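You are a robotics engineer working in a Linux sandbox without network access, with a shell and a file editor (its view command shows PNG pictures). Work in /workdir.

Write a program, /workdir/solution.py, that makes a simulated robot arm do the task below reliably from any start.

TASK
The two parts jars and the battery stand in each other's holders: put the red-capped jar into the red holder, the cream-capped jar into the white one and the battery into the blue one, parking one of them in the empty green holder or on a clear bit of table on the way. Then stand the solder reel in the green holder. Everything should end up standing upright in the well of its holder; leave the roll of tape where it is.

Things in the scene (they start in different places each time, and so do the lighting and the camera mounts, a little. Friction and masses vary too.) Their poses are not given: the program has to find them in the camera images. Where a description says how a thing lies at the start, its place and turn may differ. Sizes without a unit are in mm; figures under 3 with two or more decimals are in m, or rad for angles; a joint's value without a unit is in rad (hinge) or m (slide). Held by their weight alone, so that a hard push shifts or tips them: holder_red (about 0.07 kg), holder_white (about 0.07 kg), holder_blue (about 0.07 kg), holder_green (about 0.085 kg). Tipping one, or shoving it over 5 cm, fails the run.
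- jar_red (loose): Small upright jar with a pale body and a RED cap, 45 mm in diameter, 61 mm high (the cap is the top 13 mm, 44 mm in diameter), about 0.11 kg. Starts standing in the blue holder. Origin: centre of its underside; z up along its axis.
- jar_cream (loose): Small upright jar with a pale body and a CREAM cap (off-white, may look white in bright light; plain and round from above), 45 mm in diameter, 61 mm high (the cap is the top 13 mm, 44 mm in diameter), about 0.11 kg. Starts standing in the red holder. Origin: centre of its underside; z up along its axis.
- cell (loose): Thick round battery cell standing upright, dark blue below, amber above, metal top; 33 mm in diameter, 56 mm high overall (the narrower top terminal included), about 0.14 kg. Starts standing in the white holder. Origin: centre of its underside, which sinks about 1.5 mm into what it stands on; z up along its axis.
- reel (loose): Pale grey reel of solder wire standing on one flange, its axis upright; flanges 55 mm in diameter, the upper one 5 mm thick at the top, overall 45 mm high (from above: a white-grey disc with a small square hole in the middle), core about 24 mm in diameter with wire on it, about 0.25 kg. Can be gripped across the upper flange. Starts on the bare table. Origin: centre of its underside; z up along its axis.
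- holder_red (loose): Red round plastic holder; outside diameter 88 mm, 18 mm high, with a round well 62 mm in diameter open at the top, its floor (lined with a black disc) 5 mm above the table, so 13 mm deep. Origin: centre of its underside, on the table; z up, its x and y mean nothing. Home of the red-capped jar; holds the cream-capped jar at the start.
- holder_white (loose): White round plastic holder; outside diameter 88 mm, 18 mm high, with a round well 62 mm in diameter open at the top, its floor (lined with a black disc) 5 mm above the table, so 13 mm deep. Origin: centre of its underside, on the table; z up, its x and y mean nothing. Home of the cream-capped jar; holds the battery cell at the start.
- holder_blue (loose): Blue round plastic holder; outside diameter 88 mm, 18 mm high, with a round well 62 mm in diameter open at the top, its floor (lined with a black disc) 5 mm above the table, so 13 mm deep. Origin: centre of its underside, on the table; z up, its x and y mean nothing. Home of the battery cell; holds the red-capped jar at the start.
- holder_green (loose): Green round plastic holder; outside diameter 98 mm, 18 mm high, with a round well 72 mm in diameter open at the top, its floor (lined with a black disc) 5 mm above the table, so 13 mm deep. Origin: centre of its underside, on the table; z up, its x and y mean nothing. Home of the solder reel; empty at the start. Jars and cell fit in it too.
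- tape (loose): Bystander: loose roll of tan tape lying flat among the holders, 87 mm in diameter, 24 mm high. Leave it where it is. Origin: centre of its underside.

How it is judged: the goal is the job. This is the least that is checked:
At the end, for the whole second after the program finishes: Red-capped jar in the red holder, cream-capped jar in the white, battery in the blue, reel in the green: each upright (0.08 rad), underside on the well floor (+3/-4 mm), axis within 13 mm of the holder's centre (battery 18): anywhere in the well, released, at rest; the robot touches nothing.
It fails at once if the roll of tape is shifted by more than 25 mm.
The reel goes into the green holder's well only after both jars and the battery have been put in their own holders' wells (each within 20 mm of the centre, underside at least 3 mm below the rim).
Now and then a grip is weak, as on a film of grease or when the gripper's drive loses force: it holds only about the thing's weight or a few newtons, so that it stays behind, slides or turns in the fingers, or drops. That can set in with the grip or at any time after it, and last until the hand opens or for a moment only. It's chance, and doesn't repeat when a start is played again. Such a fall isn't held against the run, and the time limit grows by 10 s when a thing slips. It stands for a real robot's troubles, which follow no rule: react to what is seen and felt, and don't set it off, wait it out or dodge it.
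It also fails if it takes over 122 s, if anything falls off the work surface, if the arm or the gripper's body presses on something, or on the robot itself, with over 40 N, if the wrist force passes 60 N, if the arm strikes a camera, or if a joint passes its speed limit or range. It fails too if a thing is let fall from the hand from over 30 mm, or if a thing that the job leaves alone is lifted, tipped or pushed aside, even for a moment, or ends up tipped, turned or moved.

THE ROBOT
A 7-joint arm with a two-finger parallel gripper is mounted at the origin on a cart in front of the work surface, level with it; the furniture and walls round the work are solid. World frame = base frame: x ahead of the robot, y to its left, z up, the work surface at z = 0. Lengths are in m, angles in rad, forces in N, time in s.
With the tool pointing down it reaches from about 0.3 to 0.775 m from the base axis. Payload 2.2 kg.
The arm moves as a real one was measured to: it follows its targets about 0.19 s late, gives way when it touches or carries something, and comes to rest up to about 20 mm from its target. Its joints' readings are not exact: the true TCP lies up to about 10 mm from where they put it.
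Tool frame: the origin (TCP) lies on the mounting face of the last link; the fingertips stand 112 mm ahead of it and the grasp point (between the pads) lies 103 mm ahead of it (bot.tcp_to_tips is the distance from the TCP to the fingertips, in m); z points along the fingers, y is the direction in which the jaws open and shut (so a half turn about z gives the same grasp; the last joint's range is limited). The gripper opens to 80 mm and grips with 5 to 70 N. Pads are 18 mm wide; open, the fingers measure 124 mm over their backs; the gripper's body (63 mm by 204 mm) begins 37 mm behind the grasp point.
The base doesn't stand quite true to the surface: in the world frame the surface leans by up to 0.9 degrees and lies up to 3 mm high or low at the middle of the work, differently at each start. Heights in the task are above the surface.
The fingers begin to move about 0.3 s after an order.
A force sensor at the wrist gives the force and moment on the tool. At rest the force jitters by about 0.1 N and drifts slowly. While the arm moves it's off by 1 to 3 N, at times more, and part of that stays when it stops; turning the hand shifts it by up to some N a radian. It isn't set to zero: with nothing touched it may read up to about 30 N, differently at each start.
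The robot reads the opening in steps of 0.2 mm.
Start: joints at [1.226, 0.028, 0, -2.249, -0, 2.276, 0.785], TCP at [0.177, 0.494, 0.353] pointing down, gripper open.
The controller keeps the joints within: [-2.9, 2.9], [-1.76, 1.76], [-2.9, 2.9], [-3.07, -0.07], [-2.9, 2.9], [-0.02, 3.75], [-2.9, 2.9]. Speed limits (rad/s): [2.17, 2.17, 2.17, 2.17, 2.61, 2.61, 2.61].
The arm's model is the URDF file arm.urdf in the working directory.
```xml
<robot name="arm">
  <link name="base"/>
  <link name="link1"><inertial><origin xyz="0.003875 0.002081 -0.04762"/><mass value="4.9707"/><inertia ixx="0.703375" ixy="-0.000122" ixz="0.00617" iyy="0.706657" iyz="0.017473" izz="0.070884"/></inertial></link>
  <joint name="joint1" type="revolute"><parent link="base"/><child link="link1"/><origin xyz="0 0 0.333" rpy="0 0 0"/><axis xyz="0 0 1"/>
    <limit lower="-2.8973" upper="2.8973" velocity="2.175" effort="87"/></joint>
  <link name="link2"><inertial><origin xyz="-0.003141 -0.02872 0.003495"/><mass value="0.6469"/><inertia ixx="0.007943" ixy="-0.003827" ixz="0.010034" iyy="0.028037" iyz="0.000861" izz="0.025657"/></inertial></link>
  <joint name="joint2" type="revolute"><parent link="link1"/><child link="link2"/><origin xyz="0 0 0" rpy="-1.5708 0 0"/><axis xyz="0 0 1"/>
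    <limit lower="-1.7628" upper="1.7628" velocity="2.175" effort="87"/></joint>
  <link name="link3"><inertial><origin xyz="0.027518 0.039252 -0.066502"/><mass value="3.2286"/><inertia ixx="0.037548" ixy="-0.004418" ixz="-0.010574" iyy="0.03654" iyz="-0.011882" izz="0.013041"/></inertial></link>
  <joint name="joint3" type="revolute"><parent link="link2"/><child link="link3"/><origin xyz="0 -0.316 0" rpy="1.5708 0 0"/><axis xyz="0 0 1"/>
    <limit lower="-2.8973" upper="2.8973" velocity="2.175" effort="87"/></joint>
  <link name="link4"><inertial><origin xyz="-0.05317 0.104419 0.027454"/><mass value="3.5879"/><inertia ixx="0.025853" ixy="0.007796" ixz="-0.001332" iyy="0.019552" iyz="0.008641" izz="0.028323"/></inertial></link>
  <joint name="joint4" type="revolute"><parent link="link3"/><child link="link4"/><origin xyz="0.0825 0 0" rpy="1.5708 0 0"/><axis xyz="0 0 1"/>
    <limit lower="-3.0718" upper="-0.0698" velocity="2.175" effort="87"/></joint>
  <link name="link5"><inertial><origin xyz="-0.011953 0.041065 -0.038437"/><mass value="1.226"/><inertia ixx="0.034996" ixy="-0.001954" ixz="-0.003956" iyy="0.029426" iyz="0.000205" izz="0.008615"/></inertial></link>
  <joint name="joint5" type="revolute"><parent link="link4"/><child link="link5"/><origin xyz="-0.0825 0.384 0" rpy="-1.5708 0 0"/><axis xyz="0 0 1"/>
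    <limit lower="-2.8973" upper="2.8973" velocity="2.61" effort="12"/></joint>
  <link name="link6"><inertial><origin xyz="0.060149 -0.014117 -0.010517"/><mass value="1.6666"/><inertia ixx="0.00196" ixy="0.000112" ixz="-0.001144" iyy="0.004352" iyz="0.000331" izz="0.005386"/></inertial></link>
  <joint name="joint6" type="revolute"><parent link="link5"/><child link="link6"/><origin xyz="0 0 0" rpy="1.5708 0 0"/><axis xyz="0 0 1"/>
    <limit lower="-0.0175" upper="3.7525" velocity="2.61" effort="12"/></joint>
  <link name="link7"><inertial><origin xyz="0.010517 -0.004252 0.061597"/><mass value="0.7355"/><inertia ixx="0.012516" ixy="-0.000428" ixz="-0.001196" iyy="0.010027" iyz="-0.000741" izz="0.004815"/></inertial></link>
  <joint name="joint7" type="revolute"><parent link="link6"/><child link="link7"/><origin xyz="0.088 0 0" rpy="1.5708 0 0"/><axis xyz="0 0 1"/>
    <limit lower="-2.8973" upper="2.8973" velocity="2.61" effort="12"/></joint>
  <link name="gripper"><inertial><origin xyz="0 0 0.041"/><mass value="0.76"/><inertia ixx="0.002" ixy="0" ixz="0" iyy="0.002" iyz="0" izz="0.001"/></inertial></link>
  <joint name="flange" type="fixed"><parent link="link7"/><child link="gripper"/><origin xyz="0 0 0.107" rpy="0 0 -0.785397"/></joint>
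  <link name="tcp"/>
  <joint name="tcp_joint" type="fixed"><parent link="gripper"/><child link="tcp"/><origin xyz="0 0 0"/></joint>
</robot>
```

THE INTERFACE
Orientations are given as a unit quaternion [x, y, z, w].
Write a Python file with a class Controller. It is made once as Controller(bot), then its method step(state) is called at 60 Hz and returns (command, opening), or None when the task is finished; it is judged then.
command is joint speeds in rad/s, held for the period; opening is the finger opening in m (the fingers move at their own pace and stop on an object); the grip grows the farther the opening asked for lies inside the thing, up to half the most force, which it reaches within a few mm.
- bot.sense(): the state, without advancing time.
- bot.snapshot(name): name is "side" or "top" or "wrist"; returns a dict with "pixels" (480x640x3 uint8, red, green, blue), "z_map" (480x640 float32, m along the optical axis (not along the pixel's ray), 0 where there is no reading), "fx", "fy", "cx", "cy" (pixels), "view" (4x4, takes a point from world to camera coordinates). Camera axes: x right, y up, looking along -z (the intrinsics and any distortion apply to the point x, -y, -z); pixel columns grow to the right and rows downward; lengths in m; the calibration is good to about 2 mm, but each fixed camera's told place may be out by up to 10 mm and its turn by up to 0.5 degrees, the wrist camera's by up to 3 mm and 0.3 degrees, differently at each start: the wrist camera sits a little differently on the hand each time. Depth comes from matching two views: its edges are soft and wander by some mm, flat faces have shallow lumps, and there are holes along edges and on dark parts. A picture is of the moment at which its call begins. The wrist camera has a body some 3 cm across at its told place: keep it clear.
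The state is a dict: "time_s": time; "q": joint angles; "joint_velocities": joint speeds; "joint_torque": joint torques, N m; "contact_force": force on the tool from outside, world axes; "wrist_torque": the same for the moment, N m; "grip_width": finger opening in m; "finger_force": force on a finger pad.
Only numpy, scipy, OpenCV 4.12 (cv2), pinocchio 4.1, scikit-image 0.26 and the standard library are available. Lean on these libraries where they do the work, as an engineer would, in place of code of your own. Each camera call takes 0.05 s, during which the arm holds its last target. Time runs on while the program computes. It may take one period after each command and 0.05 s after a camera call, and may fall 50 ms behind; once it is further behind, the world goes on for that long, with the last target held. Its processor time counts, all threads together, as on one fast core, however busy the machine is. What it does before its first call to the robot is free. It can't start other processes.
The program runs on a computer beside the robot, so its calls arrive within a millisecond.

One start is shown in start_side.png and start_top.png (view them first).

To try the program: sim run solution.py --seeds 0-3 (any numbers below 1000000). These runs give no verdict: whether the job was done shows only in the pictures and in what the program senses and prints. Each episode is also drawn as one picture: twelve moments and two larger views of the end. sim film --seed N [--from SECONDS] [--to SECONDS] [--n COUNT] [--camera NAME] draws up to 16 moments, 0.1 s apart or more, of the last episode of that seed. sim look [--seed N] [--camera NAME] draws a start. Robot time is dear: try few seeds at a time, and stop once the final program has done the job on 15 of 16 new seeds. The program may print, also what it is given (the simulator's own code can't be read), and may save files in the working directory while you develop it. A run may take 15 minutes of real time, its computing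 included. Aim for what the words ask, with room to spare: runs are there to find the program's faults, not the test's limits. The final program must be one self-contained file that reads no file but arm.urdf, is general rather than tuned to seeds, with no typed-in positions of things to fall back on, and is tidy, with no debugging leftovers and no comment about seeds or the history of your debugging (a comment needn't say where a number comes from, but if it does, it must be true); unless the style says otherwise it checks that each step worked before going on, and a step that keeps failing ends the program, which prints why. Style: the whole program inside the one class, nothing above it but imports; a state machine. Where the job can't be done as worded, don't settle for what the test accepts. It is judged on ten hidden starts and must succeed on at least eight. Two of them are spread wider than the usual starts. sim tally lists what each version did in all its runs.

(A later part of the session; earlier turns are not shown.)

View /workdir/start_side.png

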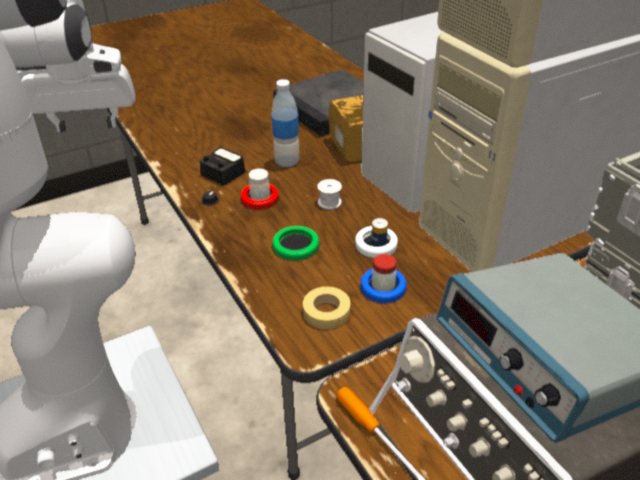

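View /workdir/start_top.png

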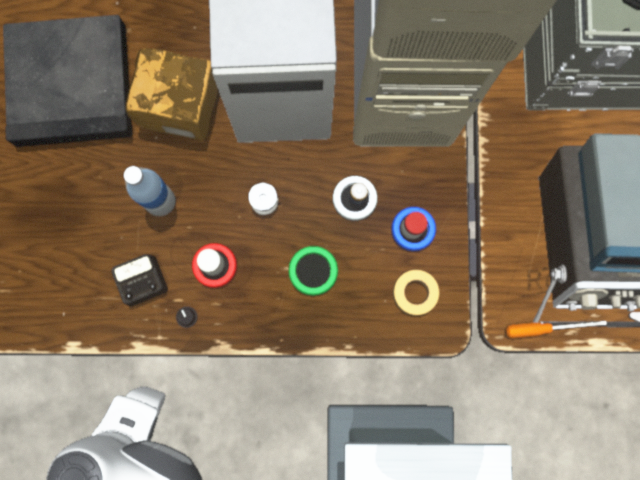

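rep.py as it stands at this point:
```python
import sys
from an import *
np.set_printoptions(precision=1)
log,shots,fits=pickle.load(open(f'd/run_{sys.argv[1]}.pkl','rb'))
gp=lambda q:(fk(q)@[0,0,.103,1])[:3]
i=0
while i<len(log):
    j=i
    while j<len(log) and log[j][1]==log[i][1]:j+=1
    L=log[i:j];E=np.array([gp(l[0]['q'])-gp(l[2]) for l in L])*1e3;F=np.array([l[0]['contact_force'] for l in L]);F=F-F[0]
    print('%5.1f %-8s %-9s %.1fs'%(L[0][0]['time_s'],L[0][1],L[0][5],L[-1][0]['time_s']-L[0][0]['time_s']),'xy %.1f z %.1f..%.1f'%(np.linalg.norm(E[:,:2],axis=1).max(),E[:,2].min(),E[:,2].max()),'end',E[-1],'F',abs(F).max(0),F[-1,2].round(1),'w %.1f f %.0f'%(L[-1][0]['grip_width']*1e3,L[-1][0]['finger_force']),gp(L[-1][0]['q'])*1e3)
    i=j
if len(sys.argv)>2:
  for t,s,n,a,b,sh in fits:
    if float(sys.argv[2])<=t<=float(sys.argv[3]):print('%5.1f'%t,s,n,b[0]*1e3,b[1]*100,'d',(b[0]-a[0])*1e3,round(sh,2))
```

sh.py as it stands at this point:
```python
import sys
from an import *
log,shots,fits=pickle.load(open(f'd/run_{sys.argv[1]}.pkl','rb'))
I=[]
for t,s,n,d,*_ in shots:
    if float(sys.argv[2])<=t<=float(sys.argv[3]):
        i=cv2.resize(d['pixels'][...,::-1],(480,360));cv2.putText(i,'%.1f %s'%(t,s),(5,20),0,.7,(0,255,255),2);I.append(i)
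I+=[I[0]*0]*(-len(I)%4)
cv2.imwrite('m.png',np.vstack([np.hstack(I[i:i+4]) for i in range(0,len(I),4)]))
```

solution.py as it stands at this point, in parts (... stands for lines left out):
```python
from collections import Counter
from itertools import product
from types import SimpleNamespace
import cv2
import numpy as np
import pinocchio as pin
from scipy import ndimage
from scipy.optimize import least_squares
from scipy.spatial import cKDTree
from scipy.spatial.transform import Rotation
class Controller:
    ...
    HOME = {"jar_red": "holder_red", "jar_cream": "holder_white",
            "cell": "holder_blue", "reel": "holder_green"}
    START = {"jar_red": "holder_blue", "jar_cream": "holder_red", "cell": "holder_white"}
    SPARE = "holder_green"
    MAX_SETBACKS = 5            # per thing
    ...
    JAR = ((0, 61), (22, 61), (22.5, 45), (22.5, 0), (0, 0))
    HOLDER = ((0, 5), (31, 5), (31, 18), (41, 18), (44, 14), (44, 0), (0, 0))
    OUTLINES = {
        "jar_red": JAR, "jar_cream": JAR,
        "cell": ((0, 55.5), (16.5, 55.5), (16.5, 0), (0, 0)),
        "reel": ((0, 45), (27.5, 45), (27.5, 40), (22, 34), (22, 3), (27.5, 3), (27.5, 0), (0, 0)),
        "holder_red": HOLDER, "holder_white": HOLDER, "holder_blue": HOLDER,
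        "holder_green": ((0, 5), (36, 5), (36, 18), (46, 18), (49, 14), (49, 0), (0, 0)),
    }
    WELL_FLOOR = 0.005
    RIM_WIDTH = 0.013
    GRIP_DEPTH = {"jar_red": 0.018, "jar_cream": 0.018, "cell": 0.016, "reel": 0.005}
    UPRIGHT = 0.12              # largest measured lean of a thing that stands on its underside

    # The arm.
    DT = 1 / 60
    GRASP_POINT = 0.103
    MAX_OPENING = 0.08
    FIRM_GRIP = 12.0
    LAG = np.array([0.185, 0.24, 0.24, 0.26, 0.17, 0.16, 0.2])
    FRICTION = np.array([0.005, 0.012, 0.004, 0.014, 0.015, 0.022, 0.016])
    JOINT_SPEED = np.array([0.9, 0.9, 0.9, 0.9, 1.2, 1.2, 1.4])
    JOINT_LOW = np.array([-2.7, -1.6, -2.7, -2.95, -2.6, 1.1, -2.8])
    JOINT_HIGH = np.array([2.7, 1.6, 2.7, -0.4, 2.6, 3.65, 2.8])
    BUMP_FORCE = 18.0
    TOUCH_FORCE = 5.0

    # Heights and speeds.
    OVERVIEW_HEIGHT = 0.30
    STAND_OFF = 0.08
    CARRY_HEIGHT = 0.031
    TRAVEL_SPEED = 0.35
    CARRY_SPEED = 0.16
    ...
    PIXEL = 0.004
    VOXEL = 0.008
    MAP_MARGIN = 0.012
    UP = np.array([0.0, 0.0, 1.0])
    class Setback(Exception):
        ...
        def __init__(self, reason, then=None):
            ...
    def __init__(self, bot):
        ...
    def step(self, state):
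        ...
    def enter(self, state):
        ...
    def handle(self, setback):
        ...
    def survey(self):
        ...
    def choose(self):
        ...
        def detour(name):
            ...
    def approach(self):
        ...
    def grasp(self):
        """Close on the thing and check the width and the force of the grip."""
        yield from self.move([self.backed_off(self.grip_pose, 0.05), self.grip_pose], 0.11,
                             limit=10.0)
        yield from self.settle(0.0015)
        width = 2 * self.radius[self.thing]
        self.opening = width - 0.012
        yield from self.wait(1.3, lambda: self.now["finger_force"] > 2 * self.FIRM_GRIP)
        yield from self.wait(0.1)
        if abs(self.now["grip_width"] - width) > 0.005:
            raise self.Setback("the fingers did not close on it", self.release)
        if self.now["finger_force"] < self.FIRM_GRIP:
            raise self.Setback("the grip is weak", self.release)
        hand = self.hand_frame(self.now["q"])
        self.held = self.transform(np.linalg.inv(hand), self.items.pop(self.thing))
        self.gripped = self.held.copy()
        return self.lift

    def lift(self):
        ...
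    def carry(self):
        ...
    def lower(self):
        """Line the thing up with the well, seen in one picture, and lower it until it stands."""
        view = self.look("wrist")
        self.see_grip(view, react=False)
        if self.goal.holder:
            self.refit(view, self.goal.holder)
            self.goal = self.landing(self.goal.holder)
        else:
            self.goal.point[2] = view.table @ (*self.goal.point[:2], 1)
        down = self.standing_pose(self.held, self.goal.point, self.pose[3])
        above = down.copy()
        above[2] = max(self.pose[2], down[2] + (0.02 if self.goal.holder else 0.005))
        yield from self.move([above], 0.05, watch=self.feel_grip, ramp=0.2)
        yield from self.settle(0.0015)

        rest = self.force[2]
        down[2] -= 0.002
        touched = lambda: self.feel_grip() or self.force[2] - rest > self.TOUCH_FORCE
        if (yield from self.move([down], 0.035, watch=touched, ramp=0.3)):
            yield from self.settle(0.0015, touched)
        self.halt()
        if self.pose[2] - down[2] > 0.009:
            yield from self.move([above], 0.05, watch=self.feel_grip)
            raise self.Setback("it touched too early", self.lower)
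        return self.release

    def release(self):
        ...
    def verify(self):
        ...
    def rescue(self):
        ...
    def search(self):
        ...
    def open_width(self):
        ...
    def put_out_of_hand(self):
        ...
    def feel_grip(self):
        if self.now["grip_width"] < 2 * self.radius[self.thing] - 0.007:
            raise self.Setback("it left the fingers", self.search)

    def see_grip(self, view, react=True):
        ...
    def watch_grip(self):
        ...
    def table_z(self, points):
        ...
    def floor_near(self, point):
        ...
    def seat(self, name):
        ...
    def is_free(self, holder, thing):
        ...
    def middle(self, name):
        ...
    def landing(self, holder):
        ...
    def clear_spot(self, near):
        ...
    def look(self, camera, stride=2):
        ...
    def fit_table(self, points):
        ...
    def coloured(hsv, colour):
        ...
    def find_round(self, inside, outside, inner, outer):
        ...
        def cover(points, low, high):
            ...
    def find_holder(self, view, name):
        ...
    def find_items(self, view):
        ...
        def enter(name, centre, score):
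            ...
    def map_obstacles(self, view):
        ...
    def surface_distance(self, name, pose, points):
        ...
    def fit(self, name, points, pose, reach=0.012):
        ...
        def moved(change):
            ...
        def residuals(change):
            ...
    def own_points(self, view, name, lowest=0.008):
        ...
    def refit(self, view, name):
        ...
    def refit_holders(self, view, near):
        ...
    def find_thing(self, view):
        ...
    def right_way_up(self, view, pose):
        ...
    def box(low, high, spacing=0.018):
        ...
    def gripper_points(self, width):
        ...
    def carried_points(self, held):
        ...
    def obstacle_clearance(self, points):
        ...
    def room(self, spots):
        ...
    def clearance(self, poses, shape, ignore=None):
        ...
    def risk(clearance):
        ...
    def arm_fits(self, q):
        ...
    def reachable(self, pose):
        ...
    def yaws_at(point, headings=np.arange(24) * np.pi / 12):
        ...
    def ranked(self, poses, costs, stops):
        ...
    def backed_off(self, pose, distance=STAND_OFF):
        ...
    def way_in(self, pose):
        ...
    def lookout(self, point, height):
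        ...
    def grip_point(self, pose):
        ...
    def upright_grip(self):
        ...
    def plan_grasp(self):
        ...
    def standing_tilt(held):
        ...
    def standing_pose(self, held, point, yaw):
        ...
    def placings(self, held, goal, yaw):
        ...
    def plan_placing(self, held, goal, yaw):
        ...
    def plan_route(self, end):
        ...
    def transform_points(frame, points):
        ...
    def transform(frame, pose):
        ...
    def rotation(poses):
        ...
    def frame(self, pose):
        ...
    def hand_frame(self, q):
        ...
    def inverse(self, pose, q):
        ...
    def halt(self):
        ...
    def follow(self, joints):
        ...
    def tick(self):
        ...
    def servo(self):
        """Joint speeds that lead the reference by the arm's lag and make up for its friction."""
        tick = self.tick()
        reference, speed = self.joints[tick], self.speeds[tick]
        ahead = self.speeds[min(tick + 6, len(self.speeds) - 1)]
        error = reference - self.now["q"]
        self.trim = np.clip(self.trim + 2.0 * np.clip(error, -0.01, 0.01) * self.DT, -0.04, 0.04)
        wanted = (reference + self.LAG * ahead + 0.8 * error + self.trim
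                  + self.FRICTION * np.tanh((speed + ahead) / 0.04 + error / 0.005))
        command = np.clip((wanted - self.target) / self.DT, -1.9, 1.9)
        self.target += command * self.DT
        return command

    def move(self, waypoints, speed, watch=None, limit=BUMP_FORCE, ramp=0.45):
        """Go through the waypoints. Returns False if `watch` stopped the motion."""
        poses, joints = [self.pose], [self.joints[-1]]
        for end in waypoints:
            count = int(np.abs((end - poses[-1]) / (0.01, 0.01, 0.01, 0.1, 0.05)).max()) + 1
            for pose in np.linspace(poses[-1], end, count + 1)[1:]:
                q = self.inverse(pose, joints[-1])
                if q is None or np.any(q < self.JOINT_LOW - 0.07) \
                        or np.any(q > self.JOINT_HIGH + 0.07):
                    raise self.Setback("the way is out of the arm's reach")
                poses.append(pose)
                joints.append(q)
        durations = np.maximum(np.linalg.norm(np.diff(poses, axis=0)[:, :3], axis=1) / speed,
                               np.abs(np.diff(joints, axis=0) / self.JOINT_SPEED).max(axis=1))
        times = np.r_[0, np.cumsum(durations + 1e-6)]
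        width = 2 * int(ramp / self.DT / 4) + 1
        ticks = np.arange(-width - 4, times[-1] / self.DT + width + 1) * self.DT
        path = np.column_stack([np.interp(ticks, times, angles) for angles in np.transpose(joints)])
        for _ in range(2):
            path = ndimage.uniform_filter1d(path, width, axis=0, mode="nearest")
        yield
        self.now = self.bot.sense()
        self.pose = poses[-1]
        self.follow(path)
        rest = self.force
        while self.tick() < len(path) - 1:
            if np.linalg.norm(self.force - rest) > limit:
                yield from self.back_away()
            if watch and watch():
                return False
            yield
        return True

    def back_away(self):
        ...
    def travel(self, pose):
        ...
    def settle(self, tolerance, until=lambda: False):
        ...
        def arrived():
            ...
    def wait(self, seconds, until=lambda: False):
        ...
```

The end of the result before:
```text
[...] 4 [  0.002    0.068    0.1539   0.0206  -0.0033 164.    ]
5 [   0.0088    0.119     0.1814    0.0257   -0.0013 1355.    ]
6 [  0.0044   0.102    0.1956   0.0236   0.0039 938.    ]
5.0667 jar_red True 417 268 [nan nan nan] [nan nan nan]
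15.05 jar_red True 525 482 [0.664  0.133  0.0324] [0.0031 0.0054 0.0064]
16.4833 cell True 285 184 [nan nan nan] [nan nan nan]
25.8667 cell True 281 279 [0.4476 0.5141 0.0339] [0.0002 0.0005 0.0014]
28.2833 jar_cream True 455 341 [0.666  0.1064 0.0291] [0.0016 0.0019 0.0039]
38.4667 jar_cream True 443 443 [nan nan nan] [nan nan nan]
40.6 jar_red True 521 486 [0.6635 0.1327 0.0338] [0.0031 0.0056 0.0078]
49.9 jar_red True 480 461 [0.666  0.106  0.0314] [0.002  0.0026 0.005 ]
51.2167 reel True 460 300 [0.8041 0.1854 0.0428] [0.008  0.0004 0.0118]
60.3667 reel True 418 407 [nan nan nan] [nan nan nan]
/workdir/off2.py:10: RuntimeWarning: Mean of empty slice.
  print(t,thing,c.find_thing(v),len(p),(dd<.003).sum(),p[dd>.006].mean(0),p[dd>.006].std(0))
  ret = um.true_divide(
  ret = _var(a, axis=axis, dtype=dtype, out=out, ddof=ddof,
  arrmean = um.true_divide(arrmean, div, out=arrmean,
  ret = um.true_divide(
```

```bash
cd /workdir; cat > ed.py <<'E'
def edit(*pairs):
    s=open('solution.py').read()
    for a,b in pairs:
        assert s.count(a)==1,(s.count(a),a)
        s=s.replace(a,b)
    open('solution.py','w').write(s)
E
python - <<'E'
from ed import edit
edit(("""    LAG = np.array([0.185, 0.24, 0.24, 0.26, 0.17, 0.16, 0.2])
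    FRICTION = np.array([0.005, 0.012, 0.004, 0.014, 0.015, 0.022, 0.016])
""","""    LAG = np.array([0.195, 0.25, 0.24, 0.265, 0.16, 0.175, 0.195])              # s
    PREVIEW = np.array([7, 9, 8, 8, 4, 5, 6])                                   # control periods
    FRICTION = np.array([0.007, 0.015, 0.007, 0.017, 0.016, 0.022, 0.019])      # rad of dead band
"""),
("self.speeds[min(tick + 6, len(self.speeds) - 1)]","self.speeds[np.minimum(tick + self.PREVIEW, len(self.speeds) - 1), range(7)]"),
("np.arange(-width - 4,","np.arange(-width - 6,"),
('''        """Go through the waypoints. Returns False if `watch` stopped the motion."""
        poses, joints = [self.pose], [self.joints[-1]]
        for end in waypoints:
''','''        """Go through the waypoints at the speed, or speeds. False if `watch` stopped it."""
        poses, joints, durations = [self.pose], [self.joints[-1]], []
        for end, pace in zip(waypoints, np.broadcast_to(speed, len(waypoints))):
'''),
("""                poses.append(pose)
                joints.append(q)
        durations = np.maximum(np.linalg.norm(np.diff(poses, axis=0)[:, :3], axis=1) / speed,
                               np.abs(np.diff(joints, axis=0) / self.JOINT_SPEED).max(axis=1))
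        times = np.r_[0, np.cumsum(durations + 1e-6)]
""","""                durations.append(max(np.linalg.norm((pose - poses[-1])[:3]) / pace, 1e-6,
                                     np.abs((q - joints[-1]) / self.JOINT_SPEED).max()))
                poses.append(pose)
                joints.append(q)
        times = np.r_[0, np.cumsum(durations)]
"""),
("""        down[2] -= 0.002
        touched = lambda: self.feel_grip() or self.force[2] - rest > self.TOUCH_FORCE
        if (yield from self.move([down], 0.035, watch=touched, ramp=0.3)):
            yield from self.settle(0.0015, touched)
        self.halt()
        if self.pose[2] - down[2] > 0.009:
""","""        touched = lambda: self.feel_grip() or self.force[2] - rest > self.TOUCH_FORCE
        way = [down + (0, 0, height, 0, 0) for height in (0.004, -0.003)]
        if (yield from self.move(way, (0.04, 0.012), watch=touched, ramp=0.3)):
            yield from self.wait(0.2, touched)
        self.halt()
        if self.pose[2] - down[2] > 0.007:
"""),
("    TOUCH_FORCE = 5.0","    TOUCH_FORCE = 4.0"),
("""        self.opening = width - 0.012
""","""        self.opening = width - 0.017
"""),
("""        if abs(self.now["grip_width"] - width) > 0.005:""","""        self.closed_width = self.now["grip_width"]
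        if abs(self.closed_width - width) > 0.007:"""),
("""< 2 * self.radius[self.thing] - 0.007:""","""< self.closed_width - 0.006:"""),
)
E
python mkdev.py; sim run dev.py --seeds 10-14
```

```text
seed 10: stopped at 79.93 s: the program stopped with an error, or used up its computing time (79.93 s, 0.7 s of it while the program computed)
  peaks (forces smoothed over 0.04 s; joint_speed as a share of its limit): {'wrist_N': 6.4, 'joint_speed': 0.54}
  printed:
    Traceback (most recent call last):
      File "/workdir/dev.py", line 1004, in step
        pickle.dump((s.log,s.shots,s.fits),open(f'd/run_{s.tag}.pkl','wb'))
        ~~~~~~~~~~~^^^^^^^^^^^^^^^^^^^^^^^^^^^^^^^^^^^^^^^^^^^^^^^^^^^^^^^^
    OSError: [Errno 27] File too large
    64.5 s, grasp (reel): the fingers did not close on it
    67.1 s, verify (reel): it does not stand in holder_green
    Done after 79.9 s: everything stands in its holder.
    tag 37495
    jar_red holder_red [ 0.6 -0.6  4.4] 0.006
    jar_cream holder_white [-0.   0.4  4.4] 0.006
    cell holder_blue [ 0.4 -0.9  5. ] 0.006
    reel holder_green [ 0.5 -0.   4.9] 0.011
seed 11: stopped at 90.15 s: the program stopped with an error, or used up its computing time (90.15 s, 0.63 s of it while the program computed)
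  peaks (forces smoothed over 0.04 s; joint_speed as a share of its limit): {'wrist_N': 9.68, 'joint_speed': 0.54}
  printed:
    Traceback (most recent call last):
      File "/workdir/dev.py", line 1004, in step
        pickle.dump((s.log,s.shots,s.fits),open(f'd/run_{s.tag}.pkl','wb'))
        ~~~~~~~~~~~^^^^^^^^^^^^^^^^^^^^^^^^^^^^^^^^^^^^^^^^^^^^^^^^^^^^^^^^
    OSError: [Errno 27] File too large
    27.9 s, lower (jar_red): it touched too early
    39.1 s, lift (cell): it can't be made out in the hand
    49.3 s, lift (cell): it can't be made out in the hand
    59.5 s, lift (cell): it can't be made out in the hand
    69.7 s, lift (cell): it can't be made out in the hand
    80.0 s, lift (cell): it can't be made out in the hand
    90.2 s, lift (cell): it can't be made out in the hand
    Giving up: it can't be made out in the hand
    tag 86540
    jar_red holder_red [1.1 0.7 4.7] 0.023
    jar_cream holder_green [111.6  63.3   5.8] 0.02
    reel None [ -77.4 -326.    -0.5] 0.025
seed 12: stopped at 124.09 s: the program stopped with an error, or used up its computing time (124.09 s, 0.76 s of it while the program computed)
  peaks (forces smoothed over 0.04 s; joint_speed as a share of its limit): {'wrist_N': 7.79, 'joint_speed': 0.59}
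  printed:
    Traceback (most recent call last):
      File "/workdir/dev.py", line 1004, in step
        pickle.dump((s.log,s.shots,s.fits),open(f'd/run_{s.tag}.pkl','wb'))
        ~~~~~~~~~~~^^^^^^^^^^^^^^^^^^^^^^^^^^^^^^^^^^^^^^^^^^^^^^^^^^^^^^^^
    OSError: [Errno 27] File too large
    35.7 s, carry (cell): the grip is giving way
    48.3 s, carry (cell): the grip is giving way
    60.5 s, carry (cell): the grip is giving way
    72.8 s, lift (cell): the grip is giving way
    97.6 s, lift (jar_cream): it can't be made out in the hand
    107.7 s, lift (jar_cream): the grip is giving way
    120.9 s, lift (jar_cream): it can't be made out in the hand
    tag 46071
    jar_red holder_red [ 0.9 -0.   4.7] 0.028
    jar_cream holder_green [ 40.8 126.9   1.9] 0.014
    cell holder_blue [-0.4 -0.4  5.2] 0.026
    reel None [-119.7   68.    -2.9] 0.026
seed 13: stopped at 93.03 s: the program stopped with an error, or used up its computing time (93.03 s, 0.88 s of it while the program computed)
  peaks (forces smoothed over 0.04 s; joint_speed as a share of its limit): {'wrist_N': 14.35, 'joint_speed': 0.54}
  printed:
    Traceback (most recent call last):
      File "/workdir/dev.py", line 1004, in step
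        pickle.dump((s.log,s.shots,s.fits),open(f'd/run_{s.tag}.pkl','wb'))
        ~~~~~~~~~~~^^^^^^^^^^^^^^^^^^^^^^^^^^^^^^^^^^^^^^^^^^^^^^^^^^^^^^^^
    OSError: [Errno 27] File too large
    47.8 s, carry (jar_cream): the grip is giving way
    61.4 s, carry (jar_cream): the grip is giving way
    Done after 93.0 s: everything stands in its holder.
    tag 28453
    jar_red holder_red [-5.9 -0.7  4.5] 0.003
    jar_cream holder_white [-1.9 -1.8  4.5] 0.012
    cell holder_blue [0.4 0.  5.2] 0.01
    reel holder_green [ 0.6 -0.3  5.1] 0.012
seed 14: stopped at 79.33 s: the program stopped with an error, or used up its computing time (79.33 s, 0.62 s of it while the program computed)
  peaks (forces smoothed over 0.04 s; joint_speed as a share of its limit): {'wrist_N': 10.58, 'joint_speed': 0.54}
  printed:
    Traceback (most recent call last):
      File "/workdir/dev.py", line 1004, in step
        pickle.dump((s.log,s.shots,s.fits),open(f'd/run_{s.tag}.pkl','wb'))
        ~~~~~~~~~~~^^^^^^^^^^^^^^^^^^^^^^^^^^^^^^^^^^^^^^^^^^^^^^^^^^^^^^^^
    OSError: [Errno 27] File too large
    36.1 s, lift (cell): it can't be made out in the hand
    51.0 s, lower (cell): it touched too early
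    Done after 79.3 s: everything stands in its holder.
    tag 71547
    jar_red holder_red [ 0.7 -0.6  4.6] 0.026
    jar_cream holder_white [ 0.1 -0.2  4.6] 0.022
    cell holder_blue [ 0.2 -0.1  5.2] 0.016
    reel holder_green [-2.1 -0.4  4.9] 0.021
seed 10 drawn, picture: /workdir/pics/film_11_10.png
seed 11 drawn, picture: /workdir/pics/film_11_11.png
seed 12 drawn, picture: /workdir/pics/film_11_12.png
seed 13 drawn, picture: /workdir/pics/film_11_13.png
seed 14 drawn, picture: /workdir/pics/film_11_14.png
5 run
```

```bash
cd /workdir; ls -la d; cat > salv.py <<'E'
import pickle,sys
for tag in sys.argv[1:]:
    u=pickle._Unpickler(open(f'd/run_{tag}.pkl','rb'))
    try:u.load()
    except Exception as e:pass
    log=u.metastack[0][0];shots=[s for s in u.metastack[1] if isinstance(s,tuple)]
    print(tag,len(log),len(shots),shots[-1][0])
    pickle.dump((log,shots,[]),open(f'd/run_{tag}.pkl','wb'))
E
python salv.py 37495 86540 46071 28453 71547; python rep.py 86540 | head -40;python rep.py 37495 | tail -20; python sh.py 86540 24 45; cp m.png m2.png;  python sh.py 46071 30 45
```

View /workdir/m2.png

View /workdir/m.png

```text
total 436024
drwxr-xr-x 2 agent agent     4096 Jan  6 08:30 .
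drwxr-xr-x 4 agent agent     4096 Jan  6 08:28 ..
-rw-r--r-- 1 agent agent 33253508 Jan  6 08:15 probe.pkl
-rw-r--r-- 1 agent agent 51858204 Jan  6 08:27 run_130770.pkl
-rw-r--r-- 1 agent agent 67108864 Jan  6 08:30 run_28453.pkl
-rw-r--r-- 1 agent agent 67108864 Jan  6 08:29 run_37495.pkl
-rw-r--r-- 1 agent agent 67108864 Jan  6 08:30 run_46071.pkl
-rw-r--r-- 1 agent agent 67108864 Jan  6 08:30 run_71547.pkl
-rw-r--r-- 1 agent agent 67108864 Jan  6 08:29 run_86540.pkl
-rw-r--r-- 1 agent agent  6452875 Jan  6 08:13 start_130770.pkl
-rw-r--r-- 1 agent agent  6452875 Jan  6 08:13 start_16271.pkl
-rw-r--r-- 1 agent agent  6452875 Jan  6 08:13 start_4335.pkl
-rw-r--r-- 1 agent agent  6452875 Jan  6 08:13 start_52345.pkl
37495 4611 29 75.5333
86540 5246 29 75.3667
46071 7200 28 61.0417
28453 5368 29 73.1083
71547 4585 29 61.9417
  0.1 survey   None      3.2s xy 4.3 z -5.0..7.2 end [0.8 1.4 1.4] F [4.2 2.  2.5] 0.7 w 79.9 f 0 [481.2 231.  301.4]
  3.3 choose   None      0.0s xy 1.6 z 1.6..1.6 end [1.  1.3 1.6] F [0. 0. 0.] 0.0 w 79.9 f 0 [481.4 230.9 301.6]
  3.5 approach jar_cream 1.4s xy 4.0 z -7.9..7.4 end [ 0.3  0.2 -1.3] F [2.  1.7 2.5] -0.3 w 73.0 f 0 [561.3 262.5 126.5]
  4.9 grasp    jar_cream 2.8s xy 7.5 z -9.8..5.4 end [5.4 2.7 4. ] F [2.9 1.5 3.1] 1.5 w 44.4 f 35 [563.9 264.7  50.6]
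  7.7 lift     jar_cream 1.0s xy 5.4 z -4.4..3.7 end [0.8 0.7 2.1] F [ 2.1  1.3 14.1] -2.0 w 44.4 f 35 [559.3 262.6  79. ]
  8.8 carry    jar_cream 2.5s xy 6.1 z -3.9..4.3 end [ 1.2 -0.8 -0.1] F [1.6 2.5 2.5] -0.8 w 44.4 f 35 [548.7 446.4  73.5]
 11.4 lower    jar_cream 2.3s xy 3.9 z -4.6..4.5 end [ 0.3 -0.6  2.6] F [ 2.3  1.8 11.1] 4.4 w 44.4 f 35 [543.4 448.4  46.6]
 13.7 release  jar_cream 1.7s xy 4.3 z -3.2..3.1 end [0.5 0.7 2.5] F [1.8 2.6 4.2] -3.1 w 73.0 f 0 [544.3 449.2 129. ]
 15.4 verify   jar_cream 0.0s xy 1.0 z 2.9..2.9 end [0.6 0.8 2.9] F [0. 0. 0.] 0.0 w 73.0 f 0 [544.4 449.3 129.5]
 15.5 choose   jar_cream 0.0s xy 0.9 z 3.0..3.0 end [0.6 0.8 3. ] F [0. 0. 0.] 0.0 w 73.0 f 0 [544.4 449.2 129.6]
 15.5 approach jar_red   2.2s xy 4.4 z -5.9..2.6 end [-1.   1.5 -0.5] F [1.9 3.3 2.4] -0.9 w 73.0 f 0 [654.9  43.5 130.1]
 17.7 grasp    jar_red   2.8s xy 8.3 z -9.2..8.1 end [ 1.4  0.3 -1. ] F [6.4 1.  8.4] -2.6 w 44.4 f 35 [655.3  41.3  47.6]
 20.6 lift     jar_red   1.7s xy 9.2 z -4.8..9.1 end [-1.5 -0.1 -2.6] F [3.3 1.5 4. ] -0.0 w 44.4 f 35 [652.4  40.9  73.8]
 22.3 carry    jar_red   3.3s xy 6.9 z -7.4..5.5 end [-0.7 -1.3 -0.9] F [3.7 2.2 3. ] -0.5 w 44.4 f 35 [551.1 255.9  73.4]
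 25.7 lower    jar_red   5.7s xy 11.6 z -9.3..8.8 end [-0.4  0.   0.1] F [4.9 3.6 4.5] -0.5 w 44.4 f 35 [552.2 260.9  39.9]
 31.4 release  jar_red   1.7s xy 4.8 z -3.1..4.1 end [0.5 0.5 3.1] F [1.2 1.  1.7] 1.6 w 73.0 f 0 [555.9 261.5 123.1]
 33.1 verify   jar_red   0.0s xy 0.9 z 3.5..3.5 end [0.6 0.6 3.5] F [0. 0. 0.] 0.0 w 73.0 f 0 [556.  261.5 123.4]
 33.2 choose   jar_red   0.0s xy 0.7 z 3.2..3.2 end [0.4 0.5 3.2] F [0. 0. 0.] 0.0 w 73.0 f 0 [555.8 261.4 123.1]
 33.2 approach cell      1.2s xy 5.3 z -5.3..3.2 end [-1.  -3.  -0.3] F [2.  3.  2.1] -0.4 w 61.0 f 0 [416.  372.3 120.9]
 34.5 grasp    cell      2.8s xy 11.0 z -7.9..8.6 end [ 2.7  2.1 -0.6] F [2.9 3.7 2.9] -0.4 w 32.4 f 35 [416.1 379.3  41.4]
 37.3 lift     cell      1.7s xy 9.2 z -5.3..6.2 end [-5.1 -4.9 -5.3] F [2.9 3.  2.7] -2.5 w 32.4 f 35 [408.4 372.3  63.5]
 39.1 rescue   cell      0.0s xy 0.0 z 0.0..0.0 end [0. 0. 0.] F [0. 0. 0.] 0.0 w 32.4 f 35 [412.7 376.2  66.8]
 39.1 lower    cell      3.0s xy 9.7 z -6.7..7.2 end [-0.3 -0.3 -0.1] F [3.2 2.9 2.9] -1.1 w 32.4 f 35 [412.1 377.   35.8]
 42.2 release  cell      1.7s xy 4.9 z -2.7..3.2 end [0.3 0.6 2.8] F [1.2 1.7 2.2] 2.1 w 61.0 f 0 [415.7 377.7 118.7]
 43.9 verify   cell      0.0s xy 0.8 z 3.1..3.1 end [0.4 0.7 3.1] F [0. 0. 0.] 0.0 w 61.0 f 0 [415.8 377.8 119. ]
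 43.9 choose   cell      0.0s xy 0.6 z 2.8..2.8 end [0.2 0.5 2.8] F [0. 0. 0.] 0.0 w 61.0 f 0 [415.6 377.6 118.6]
 44.0 approach cell      0.8s xy 2.0 z -2.6..2.7 end [-1.2  1.4 -1.6] F [1.1 0.9 1.4] -0.4 w 61.0 f 0 [415.6 379.9 120.1]
 44.8 grasp    cell      2.8s xy 10.0 z -7.2..7.5 end [ 0.6  0.9 -2.1] F [2.9 2.8 3. ] -2.0 w 32.4 f 35 [417.5 379.6  40. ]
 47.6 lift     cell      1.6s xy 8.2 z -5.4..5.4 end [-4.6 -4.4 -5. ] F [3.  2.8 2.9] -0.7 w 32.4 f 35 [412.3 374.4  62.2]
 49.3 rescue   cell      0.0s xy 0.0 z 0.0..0.0 end [0. 0. 0.] F [0. 0. 0.] 0.0 w 32.4 f 35 [417.1 378.7  65.9]
 49.4 lower    cell      3.0s xy 9.7 z -7.6..6.6 end [-0.3 -0.5  0.4] F [2.8 2.4 3.1] -0.3 w 32.4 f 35 [415.2 378.1  35.8]
 52.4 release  cell      1.7s xy 5.0 z -2.8..4.3 end [0.6 0.6 3.1] F [1.6 0.9 1.9] 1.3 w 61.0 f 0 [418.9 378.8 118.8]
 54.1 verify   cell      0.0s xy 1.2 z 3.6..3.6 end [0.9 0.8 3.6] F [0. 0. 0.] 0.0 w 61.0 f 0 [419.2 378.9 119.3]
 54.2 choose   cell      0.0s xy 1.1 z 3.5..3.5 end [0.9 0.7 3.5] F [0. 0. 0.] 0.0 w 61.0 f 0 [419.2 378.8 119.2]
 54.2 approach cell      0.8s xy 2.9 z -3.3..3.7 end [-0.9  1.4 -1.2] F [1.8 1.1 2.2] -1.0 w 61.0 f 0 [419.2 380.3 120.5]
 55.0 grasp    cell      2.8s xy 11.0 z -8.4..8.8 end [-0.4 -0.3 -2.9] F [ 9.3  7.8 23.2] -2.0 w 32.4 f 35 [419.7 379.3  39.2]
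 57.8 lift     cell      1.6s xy 8.9 z -6.1..6.0 end [-5.6 -5.  -5.9] F [2.5 2.8 3.4] -1.0 w 32.4 f 35 [414.5 374.6  60.9]
 59.5 rescue   cell      0.0s xy 0.0 z 0.0..0.0 end [0. 0. 0.] F [0. 0. 0.] 0.0 w 32.4 f 35 [418.5 378.3  64.4]
 59.6 lower    cell      2.9s xy 10.1 z -6.0..8.3 end [-0.1 -0.6  0.6] F [2.5 3.3 2.9] -0.5 w 32.4 f 35 [418.6 379.8  36.5]
 62.6 release  cell      1.7s xy 4.9 z -2.8..3.1 end [0.1 0.7 2.7] F [1.5 1.8 2.8] 2.8 w 61.0 f 0 [422.4 380.7 119.2]
 49.2 lift     jar_red   1.7s xy 7.9 z -5.7..4.9 end [-4.9 -4.2 -5.2] F [2.5 2.8 3.7] -3.3 w 44.4 f 35 [415.8 361.4  76.2]
 51.0 carry    jar_red   2.9s xy 10.9 z -8.0..7.8 end [2.9 1.1 3.1] F [4.4 3.6 4.5] 1.7 w 44.4 f 35 [651.3 292.   82.8]
 53.9 lower    jar_red   3.1s xy 9.3 z -15.0..9.5 end [-0.   0.1 -0.2] F [2.5 2.1 4.4] 0.1 w 44.4 f 35 [647.2 292.   45.4]
 57.0 release  jar_red   1.7s xy 4.4 z -2.3..8.0 end [0.6 0.3 3.1] F [1.1 0.9 2.1] 1.8 w 73.0 f 0 [647.8 292.3 128.6]
 58.7 verify   jar_red   0.0s xy 0.9 z 3.6..3.6 end [0.8 0.4 3.6] F [0. 0. 0.] 0.0 w 73.0 f 0 [648.  292.4 129.1]
 58.8 choose   jar_red   0.0s xy 0.9 z 3.8..3.8 end [0.8 0.4 3.8] F [0. 0. 0.] 0.0 w 73.0 f 0 [648.  292.4 129.2]
 58.8 approach reel      2.1s xy 5.0 z -9.1..3.9 end [ 1.9 -0.1  2.8] F [2.1 2.4 2.3] -0.8 w 79.9 f 0 [488.8  -5.7 126.4]
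 61.0 grasp    reel      3.5s xy 9.7 z -4.8..5.3 end [ 0.5  0.2 -0.4] F [3.3 1.5 4.7] -4.0 w 38.4 f 14 [486.1  -5.1  41.3]
 64.5 release  reel      2.5s xy 8.2 z -4.4..4.5 end [ 3.2 -0.   1.7] F [3.1 1.5 5.3] 3.1 w 79.9 f 0 [487.8  -5.2 122.1]
 67.0 verify   reel      0.0s xy 4.4 z 2.5..2.5 end [ 4.4 -0.1  2.5] F [0. 0. 0.] 0.0 w 79.9 f 0 [488.9  -5.2 122.9]
 67.1 choose   reel      0.0s xy 0.0 z 0.0..0.0 end [0. 0. 0.] F [0. 0. 0.] 0.0 w 79.9 f 0 [489.7  -5.2 123.8]
 67.1 approach reel      1.6s xy 7.5 z -4.6..4.6 end [ 2.3 -0.7  2.3] F [3.2 1.3 3.3] -0.4 w 79.9 f 0 [487.3 -12.6 124. ]
 68.8 grasp    reel      2.8s xy 9.4 z -5.0..4.7 end [ 5.6 -0.1  2.6] F [3.3 1.6 3.3] -1.3 w 51.5 f 35 [490.3 -12.5  44.3]
 71.6 lift     reel      1.0s xy 5.7 z -6.3..2.7 end [1.1 0.1 1.6] F [ 7.1  1.8 18.5] -1.4 w 51.4 f 35 [485.8 -12.4  76.3]
 72.7 carry    reel      3.4s xy 3.2 z -1.6..3.4 end [0.  1.9 0.6] F [2.4 1.9 1.8] 0.2 w 51.4 f 35 [417.7 369.3  75.9]
 76.2 lower    reel      2.0s xy 2.2 z -1.4..3.3 end [0.1 0.  2.6] F [1.1 1.7 6.1] 3.7 w 51.4 f 35 [416.7 367.8  48.6]
 78.2 release  reel      1.7s xy 5.3 z -2.9..4.8 end [0.9 0.4 3.2] F [1.9 1.9 3.7] -1.7 w 79.9 f 0 [417.4 368.3 131.8]
 79.8 verify   reel      0.0s xy 1.3 z 3.7..3.7 end [1.1 0.7 3.7] F [0. 0. 0.] 0.0 w 79.9 f 0 [417.6 368.5 132.3]
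 79.9 choose   reel      0.0s xy 1.3 z 3.7..3.7 end [1.1 0.7 3.7] F [0. 0. 0.] 0.0 w 79.9 f 0 [417.6 368.5 132.3]
 79.9          reel      0.0s xy 1.0 z 3.2..3.2 end [0.9 0.5 3.2] F [0. 0. 0.] 0.0 w 79.9 f 0 [417.4 368.3 131.8]
```

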